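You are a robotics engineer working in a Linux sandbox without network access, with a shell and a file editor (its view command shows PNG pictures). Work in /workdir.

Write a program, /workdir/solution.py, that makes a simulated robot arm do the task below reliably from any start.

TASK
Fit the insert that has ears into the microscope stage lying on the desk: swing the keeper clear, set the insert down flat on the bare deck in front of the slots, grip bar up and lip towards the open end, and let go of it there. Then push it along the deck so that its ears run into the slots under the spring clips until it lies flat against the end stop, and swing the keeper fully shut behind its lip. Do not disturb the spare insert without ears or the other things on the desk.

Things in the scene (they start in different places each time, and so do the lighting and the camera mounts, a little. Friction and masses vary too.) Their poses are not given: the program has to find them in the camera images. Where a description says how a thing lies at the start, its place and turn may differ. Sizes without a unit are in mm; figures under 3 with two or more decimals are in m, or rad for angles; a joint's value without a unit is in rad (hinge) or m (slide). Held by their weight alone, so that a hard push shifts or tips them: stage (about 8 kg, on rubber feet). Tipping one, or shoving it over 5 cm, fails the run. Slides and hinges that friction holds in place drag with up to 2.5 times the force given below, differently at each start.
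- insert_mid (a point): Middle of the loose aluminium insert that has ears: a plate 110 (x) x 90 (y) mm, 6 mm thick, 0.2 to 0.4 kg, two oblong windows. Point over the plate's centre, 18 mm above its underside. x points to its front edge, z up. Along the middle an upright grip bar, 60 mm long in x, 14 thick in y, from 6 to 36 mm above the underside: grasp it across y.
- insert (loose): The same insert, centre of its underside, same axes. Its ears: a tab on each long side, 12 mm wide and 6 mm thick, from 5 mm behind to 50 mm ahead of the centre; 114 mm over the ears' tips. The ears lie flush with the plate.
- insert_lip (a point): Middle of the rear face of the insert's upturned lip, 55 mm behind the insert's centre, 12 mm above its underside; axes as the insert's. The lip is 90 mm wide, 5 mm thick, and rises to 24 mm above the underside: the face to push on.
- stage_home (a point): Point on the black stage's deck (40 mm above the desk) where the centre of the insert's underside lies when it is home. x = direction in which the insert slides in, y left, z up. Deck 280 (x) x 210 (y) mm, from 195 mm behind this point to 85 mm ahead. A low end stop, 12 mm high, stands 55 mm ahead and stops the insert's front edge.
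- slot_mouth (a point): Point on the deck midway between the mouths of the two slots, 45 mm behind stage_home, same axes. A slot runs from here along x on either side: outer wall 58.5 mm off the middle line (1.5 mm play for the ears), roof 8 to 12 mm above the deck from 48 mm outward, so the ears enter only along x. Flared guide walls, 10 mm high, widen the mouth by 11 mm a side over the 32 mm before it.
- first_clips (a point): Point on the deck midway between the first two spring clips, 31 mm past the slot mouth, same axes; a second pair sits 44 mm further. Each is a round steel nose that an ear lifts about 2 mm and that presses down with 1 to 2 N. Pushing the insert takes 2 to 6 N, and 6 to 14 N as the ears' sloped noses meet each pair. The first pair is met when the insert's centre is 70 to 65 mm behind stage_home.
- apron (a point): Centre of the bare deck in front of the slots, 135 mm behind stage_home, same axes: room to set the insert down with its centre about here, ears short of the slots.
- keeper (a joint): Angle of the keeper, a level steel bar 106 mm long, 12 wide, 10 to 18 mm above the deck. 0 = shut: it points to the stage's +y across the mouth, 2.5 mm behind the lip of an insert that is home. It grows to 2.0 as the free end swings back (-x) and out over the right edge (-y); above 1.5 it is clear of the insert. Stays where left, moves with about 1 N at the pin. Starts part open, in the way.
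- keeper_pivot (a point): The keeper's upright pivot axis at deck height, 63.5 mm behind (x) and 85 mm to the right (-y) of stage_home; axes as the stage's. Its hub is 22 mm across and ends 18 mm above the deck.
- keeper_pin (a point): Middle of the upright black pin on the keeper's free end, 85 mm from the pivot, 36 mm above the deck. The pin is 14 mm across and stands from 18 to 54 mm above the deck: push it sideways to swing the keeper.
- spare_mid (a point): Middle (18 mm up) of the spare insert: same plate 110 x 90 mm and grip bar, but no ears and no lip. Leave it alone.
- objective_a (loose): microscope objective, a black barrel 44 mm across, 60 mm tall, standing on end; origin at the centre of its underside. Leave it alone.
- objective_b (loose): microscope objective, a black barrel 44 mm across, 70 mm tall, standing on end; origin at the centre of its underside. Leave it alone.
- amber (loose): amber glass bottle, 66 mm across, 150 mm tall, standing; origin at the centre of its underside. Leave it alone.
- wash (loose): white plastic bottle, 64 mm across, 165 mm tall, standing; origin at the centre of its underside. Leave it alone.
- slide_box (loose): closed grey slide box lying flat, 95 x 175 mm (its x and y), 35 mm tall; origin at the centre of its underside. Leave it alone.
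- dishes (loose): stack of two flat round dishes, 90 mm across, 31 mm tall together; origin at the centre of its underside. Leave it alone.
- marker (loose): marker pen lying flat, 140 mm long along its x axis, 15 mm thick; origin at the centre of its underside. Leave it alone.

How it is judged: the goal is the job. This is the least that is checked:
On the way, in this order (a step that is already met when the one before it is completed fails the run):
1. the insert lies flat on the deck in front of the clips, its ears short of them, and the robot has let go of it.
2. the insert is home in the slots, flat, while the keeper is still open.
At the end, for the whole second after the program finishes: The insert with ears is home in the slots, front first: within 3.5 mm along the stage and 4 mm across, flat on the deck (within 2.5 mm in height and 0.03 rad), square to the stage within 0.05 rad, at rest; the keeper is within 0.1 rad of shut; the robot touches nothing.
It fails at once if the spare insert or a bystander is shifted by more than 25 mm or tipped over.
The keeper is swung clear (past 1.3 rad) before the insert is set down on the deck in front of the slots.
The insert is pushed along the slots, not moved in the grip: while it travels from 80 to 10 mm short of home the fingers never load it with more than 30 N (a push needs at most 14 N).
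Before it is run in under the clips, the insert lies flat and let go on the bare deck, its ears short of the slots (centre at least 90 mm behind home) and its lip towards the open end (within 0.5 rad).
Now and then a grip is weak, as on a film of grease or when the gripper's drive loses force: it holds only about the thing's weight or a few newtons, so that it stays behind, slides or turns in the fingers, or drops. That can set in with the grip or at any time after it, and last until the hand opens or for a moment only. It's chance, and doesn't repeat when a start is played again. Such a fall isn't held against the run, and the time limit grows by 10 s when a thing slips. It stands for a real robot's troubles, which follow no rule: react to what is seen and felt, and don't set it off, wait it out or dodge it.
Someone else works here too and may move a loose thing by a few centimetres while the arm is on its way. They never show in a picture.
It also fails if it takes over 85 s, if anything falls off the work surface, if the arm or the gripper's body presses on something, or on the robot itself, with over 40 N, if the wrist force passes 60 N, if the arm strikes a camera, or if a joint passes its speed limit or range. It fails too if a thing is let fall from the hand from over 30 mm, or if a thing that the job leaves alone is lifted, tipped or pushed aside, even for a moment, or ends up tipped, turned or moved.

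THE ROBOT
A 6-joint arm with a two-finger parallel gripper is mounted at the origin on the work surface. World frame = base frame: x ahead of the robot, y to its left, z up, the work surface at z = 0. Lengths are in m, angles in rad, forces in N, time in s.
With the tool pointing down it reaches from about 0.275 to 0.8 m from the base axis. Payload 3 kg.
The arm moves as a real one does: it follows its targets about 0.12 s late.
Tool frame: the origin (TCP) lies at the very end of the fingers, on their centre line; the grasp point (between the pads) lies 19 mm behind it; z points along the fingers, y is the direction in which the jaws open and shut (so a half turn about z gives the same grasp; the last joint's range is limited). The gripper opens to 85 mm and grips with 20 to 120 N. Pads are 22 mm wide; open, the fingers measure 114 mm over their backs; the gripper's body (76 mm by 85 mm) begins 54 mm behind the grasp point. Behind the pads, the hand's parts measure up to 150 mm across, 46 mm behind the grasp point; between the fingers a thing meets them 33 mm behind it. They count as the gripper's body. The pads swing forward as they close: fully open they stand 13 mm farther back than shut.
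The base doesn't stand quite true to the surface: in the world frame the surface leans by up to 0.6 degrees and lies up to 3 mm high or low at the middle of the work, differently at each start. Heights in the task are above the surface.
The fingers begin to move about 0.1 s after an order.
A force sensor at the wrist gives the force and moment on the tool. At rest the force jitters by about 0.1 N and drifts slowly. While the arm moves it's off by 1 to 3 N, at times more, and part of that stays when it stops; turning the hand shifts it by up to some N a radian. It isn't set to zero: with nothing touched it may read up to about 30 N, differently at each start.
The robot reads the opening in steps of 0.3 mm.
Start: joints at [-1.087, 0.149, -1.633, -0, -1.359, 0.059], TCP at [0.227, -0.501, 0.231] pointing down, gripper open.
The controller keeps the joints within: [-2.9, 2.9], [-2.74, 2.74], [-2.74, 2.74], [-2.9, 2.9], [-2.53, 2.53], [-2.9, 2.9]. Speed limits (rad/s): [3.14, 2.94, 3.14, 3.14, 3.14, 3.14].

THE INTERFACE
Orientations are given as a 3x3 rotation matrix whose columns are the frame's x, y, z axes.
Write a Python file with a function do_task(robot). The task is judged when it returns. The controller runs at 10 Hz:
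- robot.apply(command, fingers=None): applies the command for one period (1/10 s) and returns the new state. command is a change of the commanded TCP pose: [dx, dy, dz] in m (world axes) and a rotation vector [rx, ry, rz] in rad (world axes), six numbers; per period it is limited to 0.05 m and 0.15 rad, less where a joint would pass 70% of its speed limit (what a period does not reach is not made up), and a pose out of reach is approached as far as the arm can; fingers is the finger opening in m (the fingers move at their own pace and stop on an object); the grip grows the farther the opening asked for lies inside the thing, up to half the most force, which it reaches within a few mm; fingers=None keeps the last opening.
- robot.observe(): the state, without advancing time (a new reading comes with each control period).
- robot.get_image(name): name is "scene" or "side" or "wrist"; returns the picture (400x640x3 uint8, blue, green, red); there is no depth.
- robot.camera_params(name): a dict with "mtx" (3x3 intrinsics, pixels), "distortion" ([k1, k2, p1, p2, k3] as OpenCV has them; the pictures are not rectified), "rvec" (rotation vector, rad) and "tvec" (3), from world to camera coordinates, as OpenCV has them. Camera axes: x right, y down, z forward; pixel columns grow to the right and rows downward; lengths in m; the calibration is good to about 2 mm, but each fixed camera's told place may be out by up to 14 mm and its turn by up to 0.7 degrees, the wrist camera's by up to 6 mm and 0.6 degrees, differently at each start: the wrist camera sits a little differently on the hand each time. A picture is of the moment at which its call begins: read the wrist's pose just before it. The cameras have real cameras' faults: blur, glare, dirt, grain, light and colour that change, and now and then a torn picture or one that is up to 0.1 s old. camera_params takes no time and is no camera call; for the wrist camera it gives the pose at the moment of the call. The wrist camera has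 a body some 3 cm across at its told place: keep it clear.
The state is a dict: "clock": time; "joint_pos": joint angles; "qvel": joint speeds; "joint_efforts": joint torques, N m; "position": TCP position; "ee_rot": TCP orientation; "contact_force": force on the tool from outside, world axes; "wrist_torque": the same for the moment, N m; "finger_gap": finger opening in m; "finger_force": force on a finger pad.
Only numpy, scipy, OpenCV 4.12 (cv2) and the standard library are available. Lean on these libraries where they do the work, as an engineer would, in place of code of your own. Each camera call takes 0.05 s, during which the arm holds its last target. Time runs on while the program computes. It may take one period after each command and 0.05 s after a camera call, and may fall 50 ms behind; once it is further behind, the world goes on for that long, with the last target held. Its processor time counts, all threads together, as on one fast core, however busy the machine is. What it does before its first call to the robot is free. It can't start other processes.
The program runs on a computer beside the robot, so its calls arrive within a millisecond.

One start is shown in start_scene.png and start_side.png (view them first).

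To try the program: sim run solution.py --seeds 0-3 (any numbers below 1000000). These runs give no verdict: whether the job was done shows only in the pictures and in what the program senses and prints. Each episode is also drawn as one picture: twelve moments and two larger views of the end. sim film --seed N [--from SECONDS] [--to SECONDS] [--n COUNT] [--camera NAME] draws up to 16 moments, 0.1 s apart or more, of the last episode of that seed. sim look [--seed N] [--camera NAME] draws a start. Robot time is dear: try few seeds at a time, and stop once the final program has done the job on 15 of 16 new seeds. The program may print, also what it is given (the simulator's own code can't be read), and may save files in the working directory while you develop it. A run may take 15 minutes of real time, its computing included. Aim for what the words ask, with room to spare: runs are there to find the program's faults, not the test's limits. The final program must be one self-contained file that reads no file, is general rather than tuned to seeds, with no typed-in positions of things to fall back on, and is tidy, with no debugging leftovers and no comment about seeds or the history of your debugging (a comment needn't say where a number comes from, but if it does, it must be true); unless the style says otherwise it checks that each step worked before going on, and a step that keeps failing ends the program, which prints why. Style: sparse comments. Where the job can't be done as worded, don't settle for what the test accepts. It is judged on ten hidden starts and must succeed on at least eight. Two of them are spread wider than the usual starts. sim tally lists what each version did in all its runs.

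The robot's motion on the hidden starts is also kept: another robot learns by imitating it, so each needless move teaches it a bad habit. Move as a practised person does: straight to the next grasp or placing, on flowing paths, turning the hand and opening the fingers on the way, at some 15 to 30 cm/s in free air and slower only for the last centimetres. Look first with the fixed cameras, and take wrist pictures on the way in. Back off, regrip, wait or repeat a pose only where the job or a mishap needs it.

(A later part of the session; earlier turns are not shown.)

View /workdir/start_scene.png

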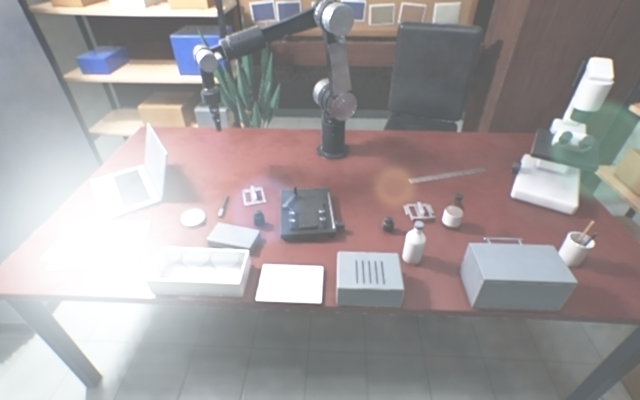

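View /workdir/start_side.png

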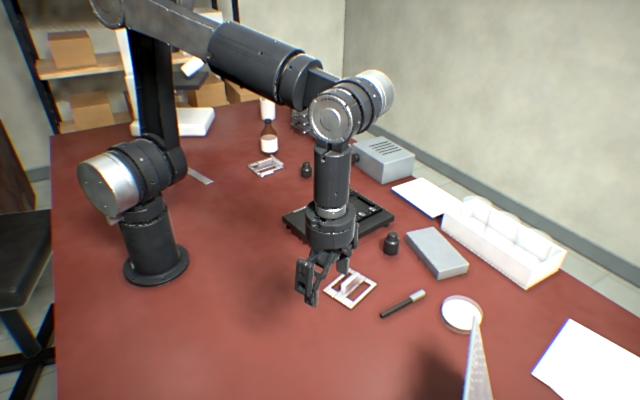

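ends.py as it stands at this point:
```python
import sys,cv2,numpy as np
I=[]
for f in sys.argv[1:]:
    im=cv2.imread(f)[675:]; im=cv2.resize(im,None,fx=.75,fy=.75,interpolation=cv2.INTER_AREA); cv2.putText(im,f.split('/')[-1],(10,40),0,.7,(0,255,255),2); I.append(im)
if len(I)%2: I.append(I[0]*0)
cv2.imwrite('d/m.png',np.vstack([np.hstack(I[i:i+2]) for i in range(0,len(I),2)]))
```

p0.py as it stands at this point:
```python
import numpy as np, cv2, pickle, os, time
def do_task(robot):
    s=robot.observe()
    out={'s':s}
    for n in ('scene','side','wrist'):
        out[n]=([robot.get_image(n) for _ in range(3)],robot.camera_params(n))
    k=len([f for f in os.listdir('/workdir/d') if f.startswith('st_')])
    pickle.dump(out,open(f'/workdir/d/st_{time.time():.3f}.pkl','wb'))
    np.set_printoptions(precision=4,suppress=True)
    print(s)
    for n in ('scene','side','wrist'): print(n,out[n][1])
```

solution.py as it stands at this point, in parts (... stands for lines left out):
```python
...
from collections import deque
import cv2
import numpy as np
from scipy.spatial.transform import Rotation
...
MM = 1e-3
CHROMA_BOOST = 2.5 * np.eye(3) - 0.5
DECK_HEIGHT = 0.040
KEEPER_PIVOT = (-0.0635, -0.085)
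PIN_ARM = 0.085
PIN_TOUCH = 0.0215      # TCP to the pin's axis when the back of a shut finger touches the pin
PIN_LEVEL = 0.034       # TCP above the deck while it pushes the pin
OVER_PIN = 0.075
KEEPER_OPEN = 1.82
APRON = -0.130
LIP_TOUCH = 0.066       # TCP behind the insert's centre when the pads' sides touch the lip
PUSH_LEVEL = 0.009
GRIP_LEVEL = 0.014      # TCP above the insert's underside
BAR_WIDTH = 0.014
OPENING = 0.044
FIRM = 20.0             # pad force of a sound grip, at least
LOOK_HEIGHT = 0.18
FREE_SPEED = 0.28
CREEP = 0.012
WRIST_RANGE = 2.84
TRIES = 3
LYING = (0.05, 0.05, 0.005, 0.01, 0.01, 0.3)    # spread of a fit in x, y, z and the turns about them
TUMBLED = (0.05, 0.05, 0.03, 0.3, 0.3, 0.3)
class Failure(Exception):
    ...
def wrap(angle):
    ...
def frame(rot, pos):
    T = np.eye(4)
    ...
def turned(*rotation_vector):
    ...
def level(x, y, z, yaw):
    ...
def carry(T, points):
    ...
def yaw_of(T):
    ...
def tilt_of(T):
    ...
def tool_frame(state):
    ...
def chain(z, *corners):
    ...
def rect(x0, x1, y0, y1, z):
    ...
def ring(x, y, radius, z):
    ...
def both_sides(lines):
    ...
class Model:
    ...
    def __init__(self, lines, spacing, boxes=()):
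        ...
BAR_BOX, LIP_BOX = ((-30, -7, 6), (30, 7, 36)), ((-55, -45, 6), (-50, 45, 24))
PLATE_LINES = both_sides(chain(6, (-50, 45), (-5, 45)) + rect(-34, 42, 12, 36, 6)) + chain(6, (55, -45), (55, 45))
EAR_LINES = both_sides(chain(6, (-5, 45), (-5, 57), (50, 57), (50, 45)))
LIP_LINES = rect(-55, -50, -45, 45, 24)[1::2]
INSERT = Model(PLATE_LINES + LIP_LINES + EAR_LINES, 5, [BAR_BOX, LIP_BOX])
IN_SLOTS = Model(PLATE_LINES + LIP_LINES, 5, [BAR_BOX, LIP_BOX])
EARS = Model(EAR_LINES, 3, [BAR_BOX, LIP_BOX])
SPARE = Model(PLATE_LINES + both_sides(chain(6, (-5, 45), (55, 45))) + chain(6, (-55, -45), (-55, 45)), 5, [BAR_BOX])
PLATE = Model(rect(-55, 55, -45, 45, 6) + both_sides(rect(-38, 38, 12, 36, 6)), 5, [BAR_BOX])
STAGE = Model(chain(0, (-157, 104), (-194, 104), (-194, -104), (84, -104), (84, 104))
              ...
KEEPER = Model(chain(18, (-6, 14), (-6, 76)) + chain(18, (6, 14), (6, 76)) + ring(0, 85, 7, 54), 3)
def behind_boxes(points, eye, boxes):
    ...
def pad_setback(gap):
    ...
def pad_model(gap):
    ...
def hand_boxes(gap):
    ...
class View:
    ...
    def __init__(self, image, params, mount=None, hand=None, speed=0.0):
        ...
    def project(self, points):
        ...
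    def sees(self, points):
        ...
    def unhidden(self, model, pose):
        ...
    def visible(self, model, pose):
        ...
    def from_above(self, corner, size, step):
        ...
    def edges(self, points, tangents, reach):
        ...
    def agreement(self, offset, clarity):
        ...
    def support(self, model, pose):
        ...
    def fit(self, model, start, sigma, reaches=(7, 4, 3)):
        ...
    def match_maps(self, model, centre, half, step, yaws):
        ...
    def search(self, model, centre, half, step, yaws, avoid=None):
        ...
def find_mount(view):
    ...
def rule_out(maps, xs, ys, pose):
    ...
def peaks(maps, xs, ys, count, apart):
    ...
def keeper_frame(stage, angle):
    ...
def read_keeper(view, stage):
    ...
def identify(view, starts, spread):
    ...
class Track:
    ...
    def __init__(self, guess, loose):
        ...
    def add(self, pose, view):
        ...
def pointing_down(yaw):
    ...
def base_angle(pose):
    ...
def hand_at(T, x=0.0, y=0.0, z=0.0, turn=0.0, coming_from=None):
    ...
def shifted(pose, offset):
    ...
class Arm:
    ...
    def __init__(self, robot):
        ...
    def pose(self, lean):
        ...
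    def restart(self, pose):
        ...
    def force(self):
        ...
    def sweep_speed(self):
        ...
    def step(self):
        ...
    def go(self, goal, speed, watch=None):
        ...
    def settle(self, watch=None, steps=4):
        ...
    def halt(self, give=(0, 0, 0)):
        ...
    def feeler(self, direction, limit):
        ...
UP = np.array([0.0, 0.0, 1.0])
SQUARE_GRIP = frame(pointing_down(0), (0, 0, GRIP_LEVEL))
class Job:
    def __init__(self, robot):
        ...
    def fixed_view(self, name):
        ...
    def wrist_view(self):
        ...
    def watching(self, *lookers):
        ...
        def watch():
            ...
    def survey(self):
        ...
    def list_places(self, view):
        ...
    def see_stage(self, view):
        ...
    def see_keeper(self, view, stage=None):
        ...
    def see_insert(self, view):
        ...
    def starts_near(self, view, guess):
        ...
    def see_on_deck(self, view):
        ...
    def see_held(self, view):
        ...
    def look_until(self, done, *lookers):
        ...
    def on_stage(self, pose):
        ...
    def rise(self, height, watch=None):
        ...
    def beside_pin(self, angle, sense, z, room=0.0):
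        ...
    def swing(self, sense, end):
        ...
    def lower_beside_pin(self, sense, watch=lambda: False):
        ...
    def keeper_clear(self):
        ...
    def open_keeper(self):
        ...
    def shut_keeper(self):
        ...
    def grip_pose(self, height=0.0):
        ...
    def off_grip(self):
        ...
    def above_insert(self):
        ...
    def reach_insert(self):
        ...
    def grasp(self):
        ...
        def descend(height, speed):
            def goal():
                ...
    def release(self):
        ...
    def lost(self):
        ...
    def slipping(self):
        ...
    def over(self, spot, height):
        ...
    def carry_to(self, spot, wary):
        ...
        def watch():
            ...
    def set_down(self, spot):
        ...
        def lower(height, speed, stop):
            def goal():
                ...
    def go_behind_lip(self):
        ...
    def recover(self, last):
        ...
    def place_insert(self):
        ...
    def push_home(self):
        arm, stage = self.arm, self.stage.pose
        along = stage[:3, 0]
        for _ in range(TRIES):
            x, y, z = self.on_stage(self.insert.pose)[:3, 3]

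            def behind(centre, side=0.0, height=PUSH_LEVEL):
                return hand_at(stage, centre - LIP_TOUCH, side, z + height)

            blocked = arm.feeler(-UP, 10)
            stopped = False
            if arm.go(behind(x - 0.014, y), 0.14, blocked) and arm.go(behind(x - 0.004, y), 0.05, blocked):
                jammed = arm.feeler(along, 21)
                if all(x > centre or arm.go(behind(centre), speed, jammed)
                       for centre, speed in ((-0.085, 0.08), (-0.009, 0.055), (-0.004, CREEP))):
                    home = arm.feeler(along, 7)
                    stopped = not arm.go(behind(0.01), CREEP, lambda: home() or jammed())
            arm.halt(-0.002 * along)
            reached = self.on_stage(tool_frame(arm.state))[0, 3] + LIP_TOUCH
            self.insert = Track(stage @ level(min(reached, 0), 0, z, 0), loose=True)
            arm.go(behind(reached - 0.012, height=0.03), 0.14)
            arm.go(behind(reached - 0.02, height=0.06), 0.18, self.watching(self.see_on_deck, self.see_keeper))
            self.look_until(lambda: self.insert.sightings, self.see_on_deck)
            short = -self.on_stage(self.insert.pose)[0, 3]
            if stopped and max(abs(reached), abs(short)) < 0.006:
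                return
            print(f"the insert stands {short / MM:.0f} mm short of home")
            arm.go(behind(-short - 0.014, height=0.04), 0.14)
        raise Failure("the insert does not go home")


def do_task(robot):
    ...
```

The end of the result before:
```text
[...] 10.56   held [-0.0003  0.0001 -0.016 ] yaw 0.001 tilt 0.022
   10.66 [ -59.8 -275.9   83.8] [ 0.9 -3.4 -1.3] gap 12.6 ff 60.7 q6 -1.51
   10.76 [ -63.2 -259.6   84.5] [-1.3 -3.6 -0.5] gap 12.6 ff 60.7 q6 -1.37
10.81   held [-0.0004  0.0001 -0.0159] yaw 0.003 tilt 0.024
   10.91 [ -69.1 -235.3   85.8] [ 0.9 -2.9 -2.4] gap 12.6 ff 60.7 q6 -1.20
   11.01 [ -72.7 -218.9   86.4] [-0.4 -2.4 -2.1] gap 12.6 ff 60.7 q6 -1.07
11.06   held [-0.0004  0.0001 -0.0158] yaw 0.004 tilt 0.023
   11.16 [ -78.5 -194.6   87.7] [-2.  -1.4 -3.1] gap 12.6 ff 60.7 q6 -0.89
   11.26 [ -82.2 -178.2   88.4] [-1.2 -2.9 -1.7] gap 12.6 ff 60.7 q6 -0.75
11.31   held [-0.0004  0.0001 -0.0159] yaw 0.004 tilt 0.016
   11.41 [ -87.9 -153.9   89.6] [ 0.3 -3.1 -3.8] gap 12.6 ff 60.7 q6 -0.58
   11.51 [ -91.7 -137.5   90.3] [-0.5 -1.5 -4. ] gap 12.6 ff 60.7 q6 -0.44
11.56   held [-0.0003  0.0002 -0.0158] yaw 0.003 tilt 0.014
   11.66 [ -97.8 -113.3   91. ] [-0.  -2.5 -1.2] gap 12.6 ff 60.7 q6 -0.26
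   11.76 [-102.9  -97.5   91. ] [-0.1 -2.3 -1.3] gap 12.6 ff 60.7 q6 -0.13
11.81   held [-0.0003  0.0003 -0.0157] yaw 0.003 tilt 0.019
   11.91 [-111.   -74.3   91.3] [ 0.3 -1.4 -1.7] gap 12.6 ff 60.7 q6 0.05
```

```bash
cd /workdir; sed -i 's/if stopped and max(abs(reached), abs(short)) < 0.006:/if stopped and abs(short) < 0.003:/' solution.py; sim run solution.py --seeds 100-107; python3 ends.py $(ls -t pics/film_*_10[0-7].png | sort -t_ -k3)
```

View /workdir/d/m.png

```text
seed 100: ran (25.21 s, 0.31 s of it while the program computed)
  peaks (forces smoothed over 0.04 s; joint_speed as a share of its limit): {'wrist_N': 17.89, 'joint_speed': 0.45}
  printed:
    the insert is home and the keeper is shut
seed 101: ran (25.97 s, 0.32 s of it while the program computed)
  peaks (forces smoothed over 0.04 s; joint_speed as a share of its limit): {'wrist_N': 19.59, 'joint_speed': 0.45}
  printed:
    the insert is home and the keeper is shut
seed 102: ran (26.37 s, 0.33 s of it while the program computed)
  peaks (forces smoothed over 0.04 s; joint_speed as a share of its limit): {'wrist_N': 26.3, 'joint_speed': 0.49}; upsets: ['insert was moved 26 mm at 1.9 s']
  printed:
    the insert is home and the keeper is shut
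seed 103: ran (5.32 s, 0.32 s of it while the program computed)
  peaks (forces smoothed over 0.04 s; joint_speed as a share of its limit): {'wrist_N': 1.43, 'joint_speed': 0.21}
  printed:
    stopped: the wrist camera does not find the stage and its keeper
seed 104: ran (25.24 s, 0.34 s of it while the program computed)
  peaks (forces smoothed over 0.04 s; joint_speed as a share of its limit): {'wrist_N': 29.65, 'joint_speed': 0.46}
  printed:
    the insert is home and the keeper is shut
seed 105: ran (25.48 s, 0.38 s of it while the program computed)
  peaks (forces smoothed over 0.04 s; joint_speed as a share of its limit): {'wrist_N': 18.76, 'joint_speed': 0.44}; upsets: ['insert was moved 29 mm at 7.2 s']
  printed:
    the insert is home and the keeper is shut
seed 106: ran (24.35 s, 0.35 s of it while the program computed)
  peaks (forces smoothed over 0.04 s; joint_speed as a share of its limit): {'wrist_N': 20.89, 'joint_speed': 0.46}
  printed:
    the insert is home and the keeper is shut
seed 107: ran (23.17 s, 0.33 s of it while the program computed)
  peaks (forces smoothed over 0.04 s; joint_speed as a share of its limit): {'wrist_N': 24.44, 'joint_speed': 0.45}
  printed:
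    the insert is home and the keeper is shut
seed 100 drawn, picture: /workdir/pics/film_36_100.png
seed 101 drawn, picture: /workdir/pics/film_36_101.png
seed 102 drawn, picture: /workdir/pics/film_36_102.png
seed 103 drawn, picture: /workdir/pics/film_36_103.png
seed 104 drawn, picture: /workdir/pics/film_36_104.png
seed 105 drawn, picture: /workdir/pics/film_36_105.png
seed 106 drawn, picture: /workdir/pics/film_36_106.png
seed 107 drawn, picture: /workdir/pics/film_36_107.png
8 run
```

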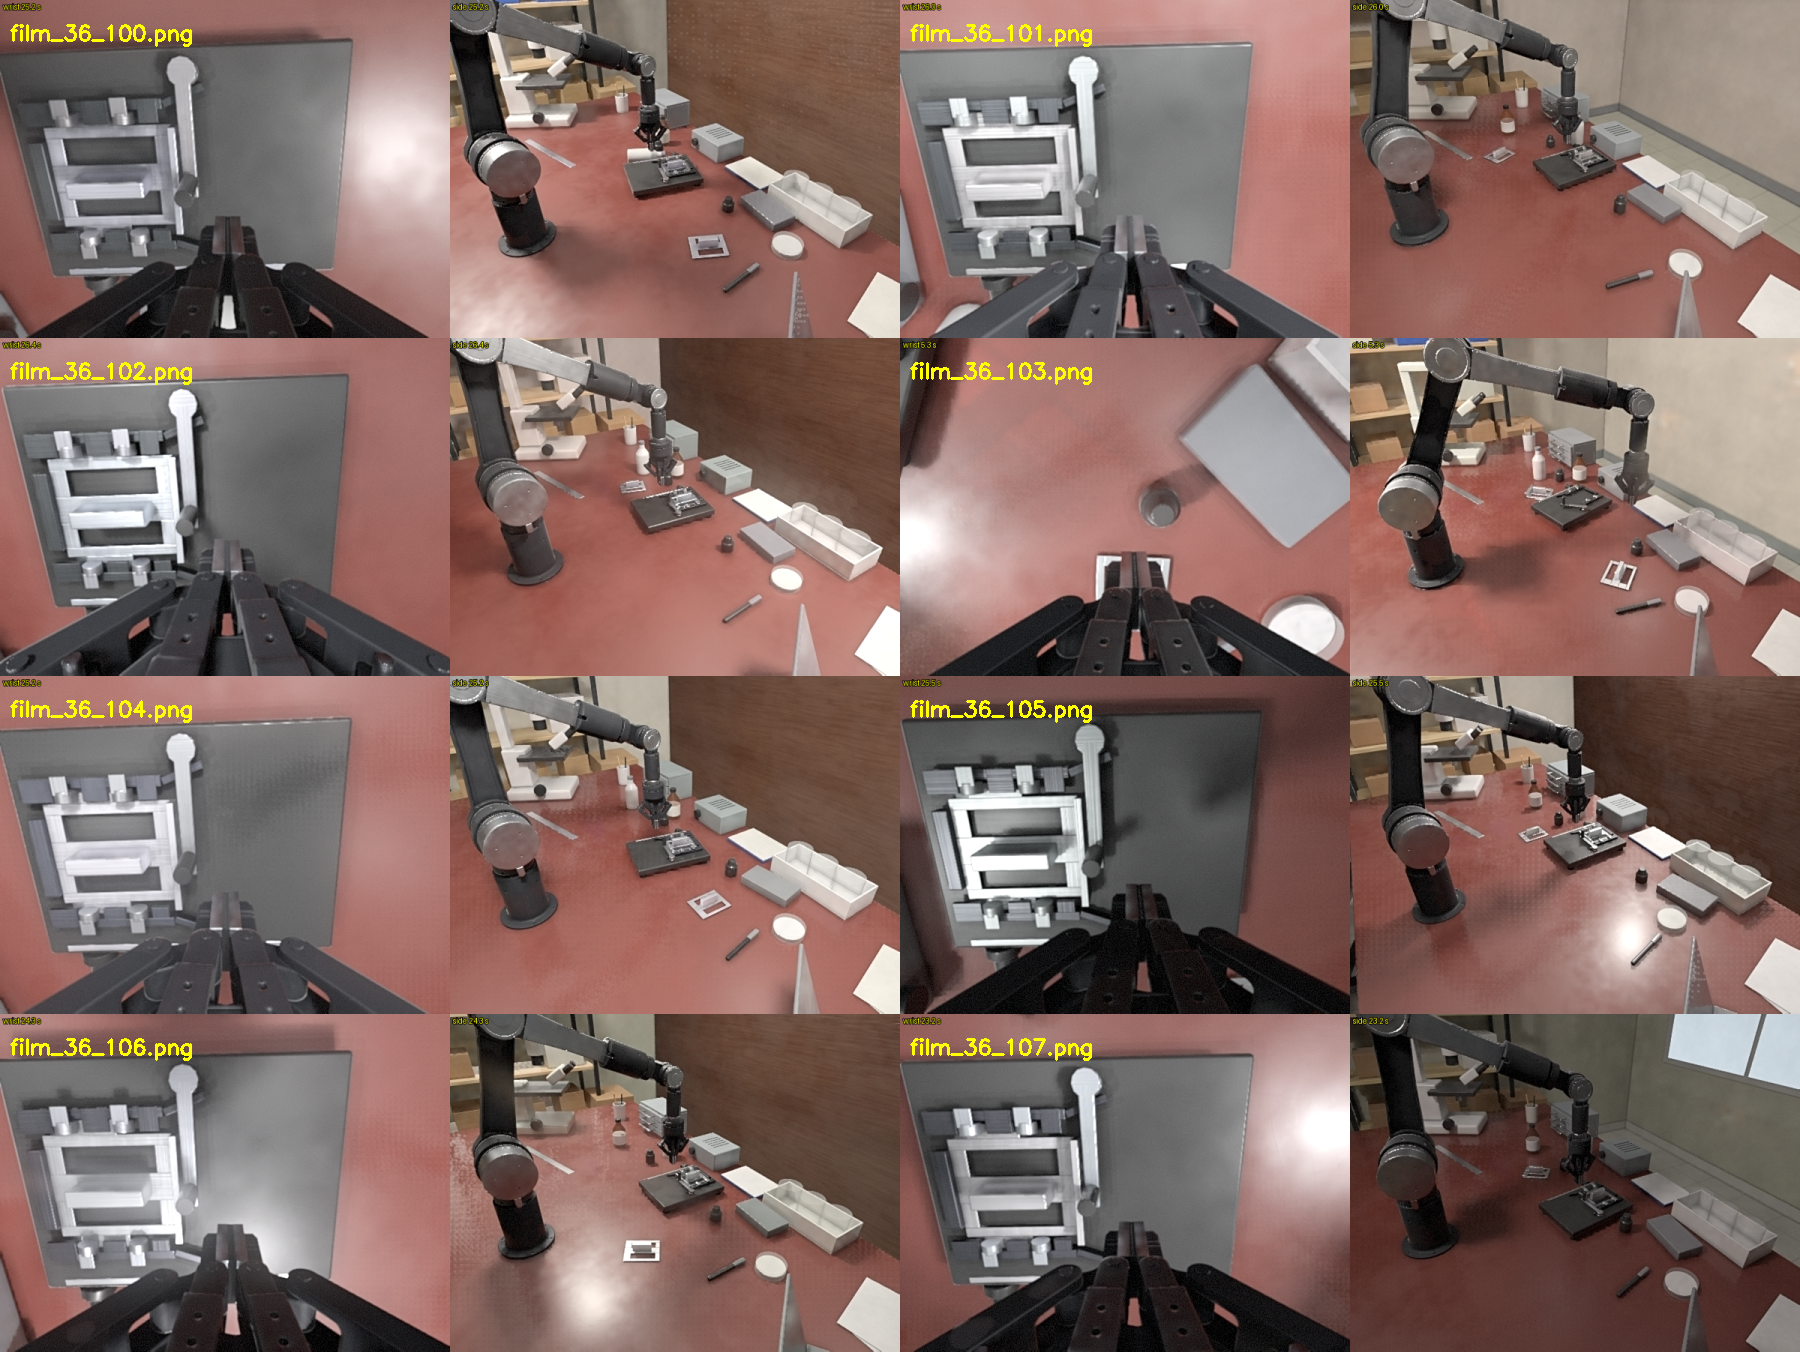

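```bash
cd /workdir; sim film --seed 100 --from 7 --to 13 --n 16 --camera side; cp $(ls -t pics/part* | head -1) d/m0.png;  sim film --seed 100 --from 7 --to 13 --n 16 --camera wrist; cp $(ls -t pics/part* | head -1) d/m1.png; sim look --seed 103; cp $(ls -t pics/look* | head -1) d/l103.png; sim look --seed 100; cp $(ls -t pics/look* | head -1) d/l100.png; sim look --seed 103 --camera side; cp $(ls -t pics/look* | head -1) d/s103.png; python3 -c "
import cv2,numpy as np
cv2.imwrite('d/m.png',np.hstack([cv2.imread(f'd/{n}.png') for n in ('l100','l103','s103')]))"
```

View /workdir/d/m0.png

View /workdir/d/m1.png

View /workdir/d/m.png

```text
picture: /workdir/pics/part_3_100.png
picture: /workdir/pics/part_4_100.png
picture: /workdir/pics/look_32.png
picture: /workdir/pics/look_33.png
picture: /workdir/pics/look_34.png
```

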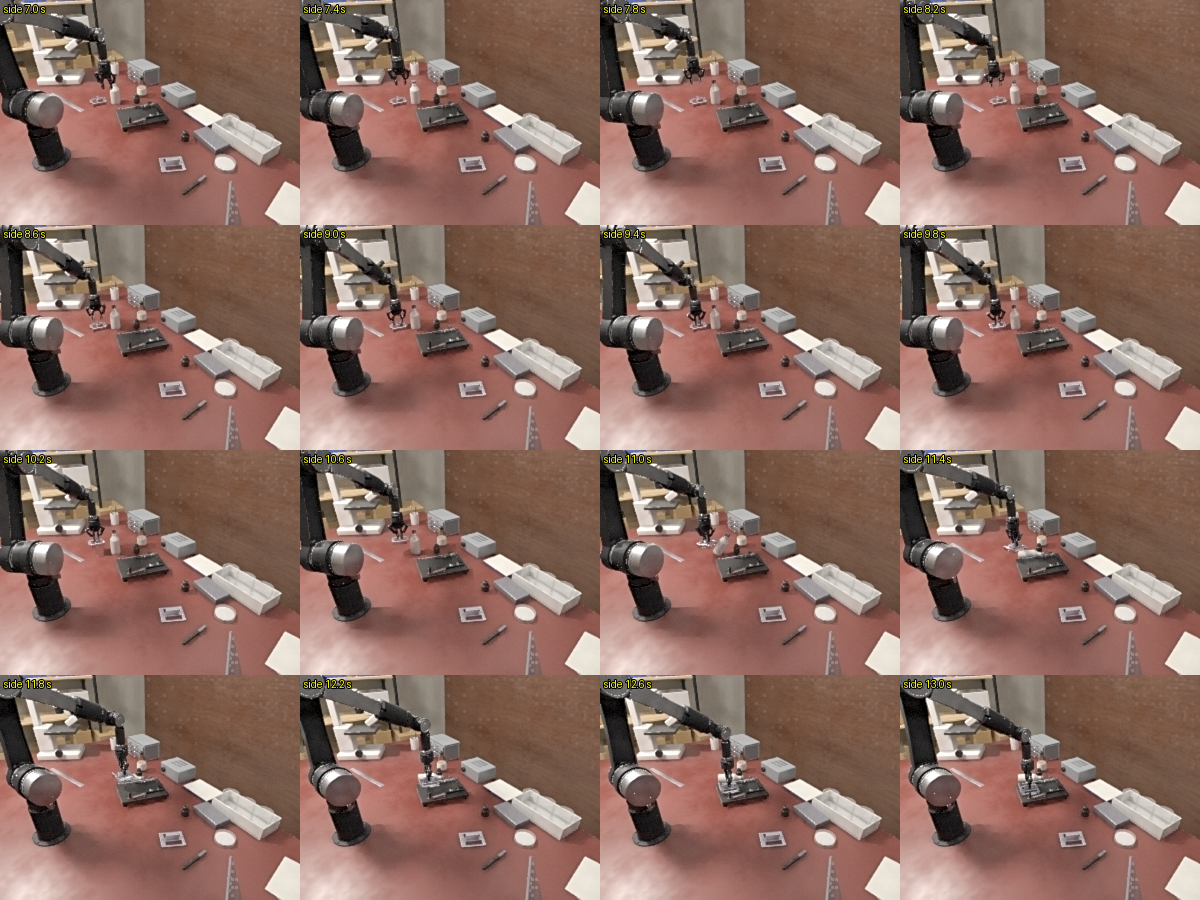

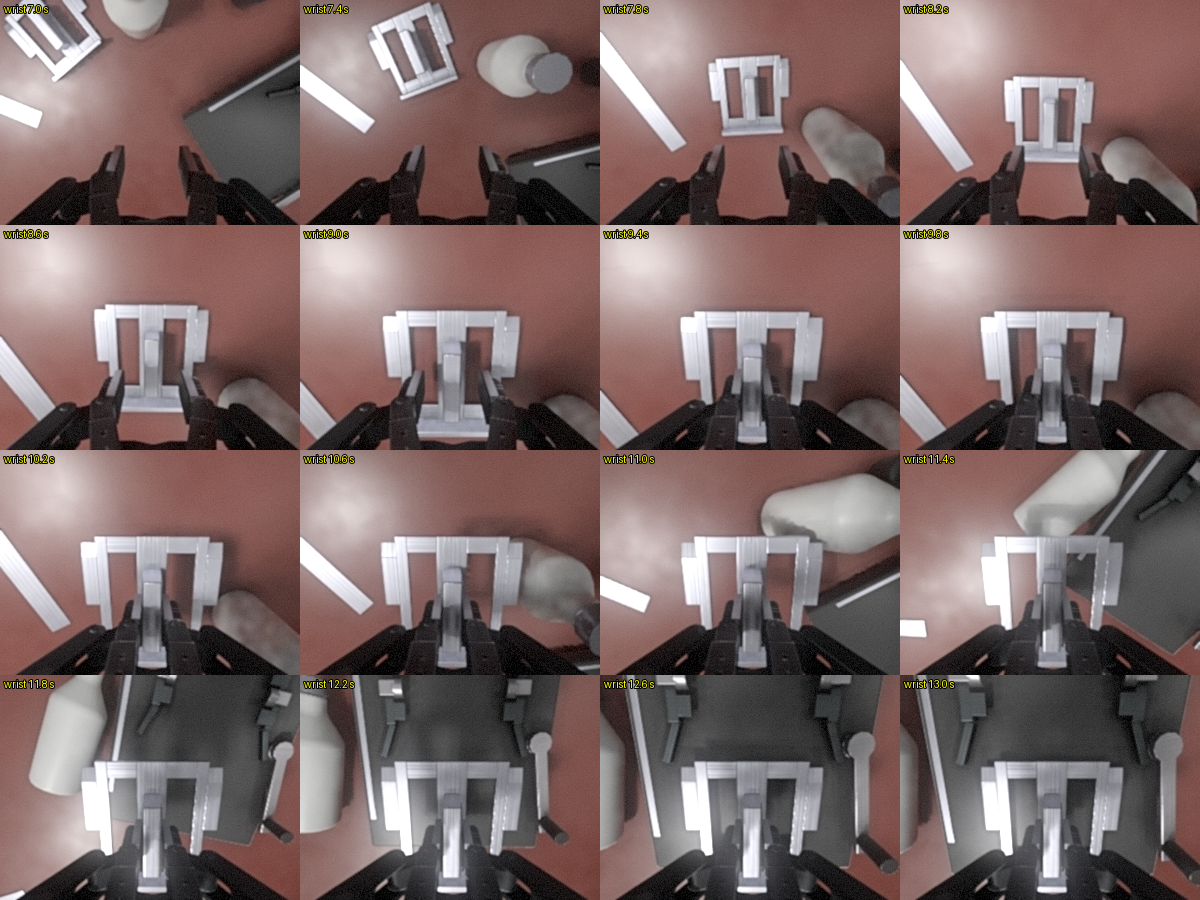

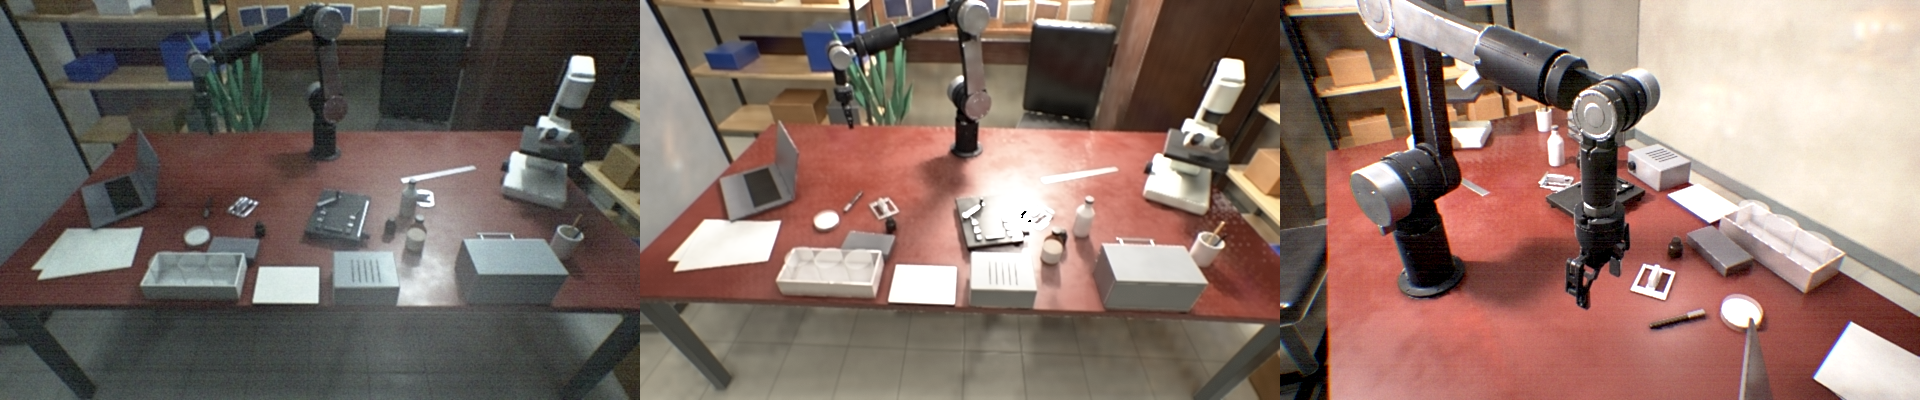

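```bash
cd /workdir; rm d/st_*; mkdir -p d/st; cat > p0.py <<'E'
import numpy as np, pickle, time
def do_task(robot):
    out={'s':robot.observe()}
    for n in ('scene','side','wrist'): out[n]=([robot.get_image(n) for _ in range(2)],robot.camera_params(n))
    f=f'/workdir/d/st/{time.time():.4f}.pkl'; pickle.dump(out,open(f,'wb')); print(f)
E
for r in 100 103 21 29 27 14 40-53; do sim run p0.py --seeds $r; done | awk '/^seed .*ran/{s=$2; sub(":","",s)} /d\/st\//{print "mv "$1" d/st/s"s".pkl"}' | sh; ls d/st
for s in $(seq 60 95); do sim look --seed $s >/dev/null; done
cat > b0.py <<'E'
import pickle
from solution import *
I=[]
for s,box in ((27,0),(103,0),(44,0)):
  o=pickle.load(open(f'd/st/s{s}.pkl','rb'))
  I.append(np.hstack([cv2.resize(np.mean(o['scene'][0],0)[170:280,370:490].astype('u1'),None,fx=5,fy=5,interpolation=cv2.INTER_CUBIC),cv2.resize(np.mean(o['side'][0],0)[90:200,220:340].astype('u1'),None,fx=5,fy=5,interpolation=cv2.INTER_CUBIC)]))
cv2.imwrite('d/m.png',np.vstack(I))
E
python3 b0.py
```

View /workdir/d/m.png

```text
s100.pkl
s103.pkl
s14.pkl
s21.pkl
s27.pkl
s29.pkl
s40.pkl
s41.pkl
s42.pkl
s43.pkl
s44.pkl
s45.pkl
s46.pkl
s47.pkl
s48.pkl
s49.pkl
s50.pkl
s51.pkl
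s52.pkl
s53.pkl
```

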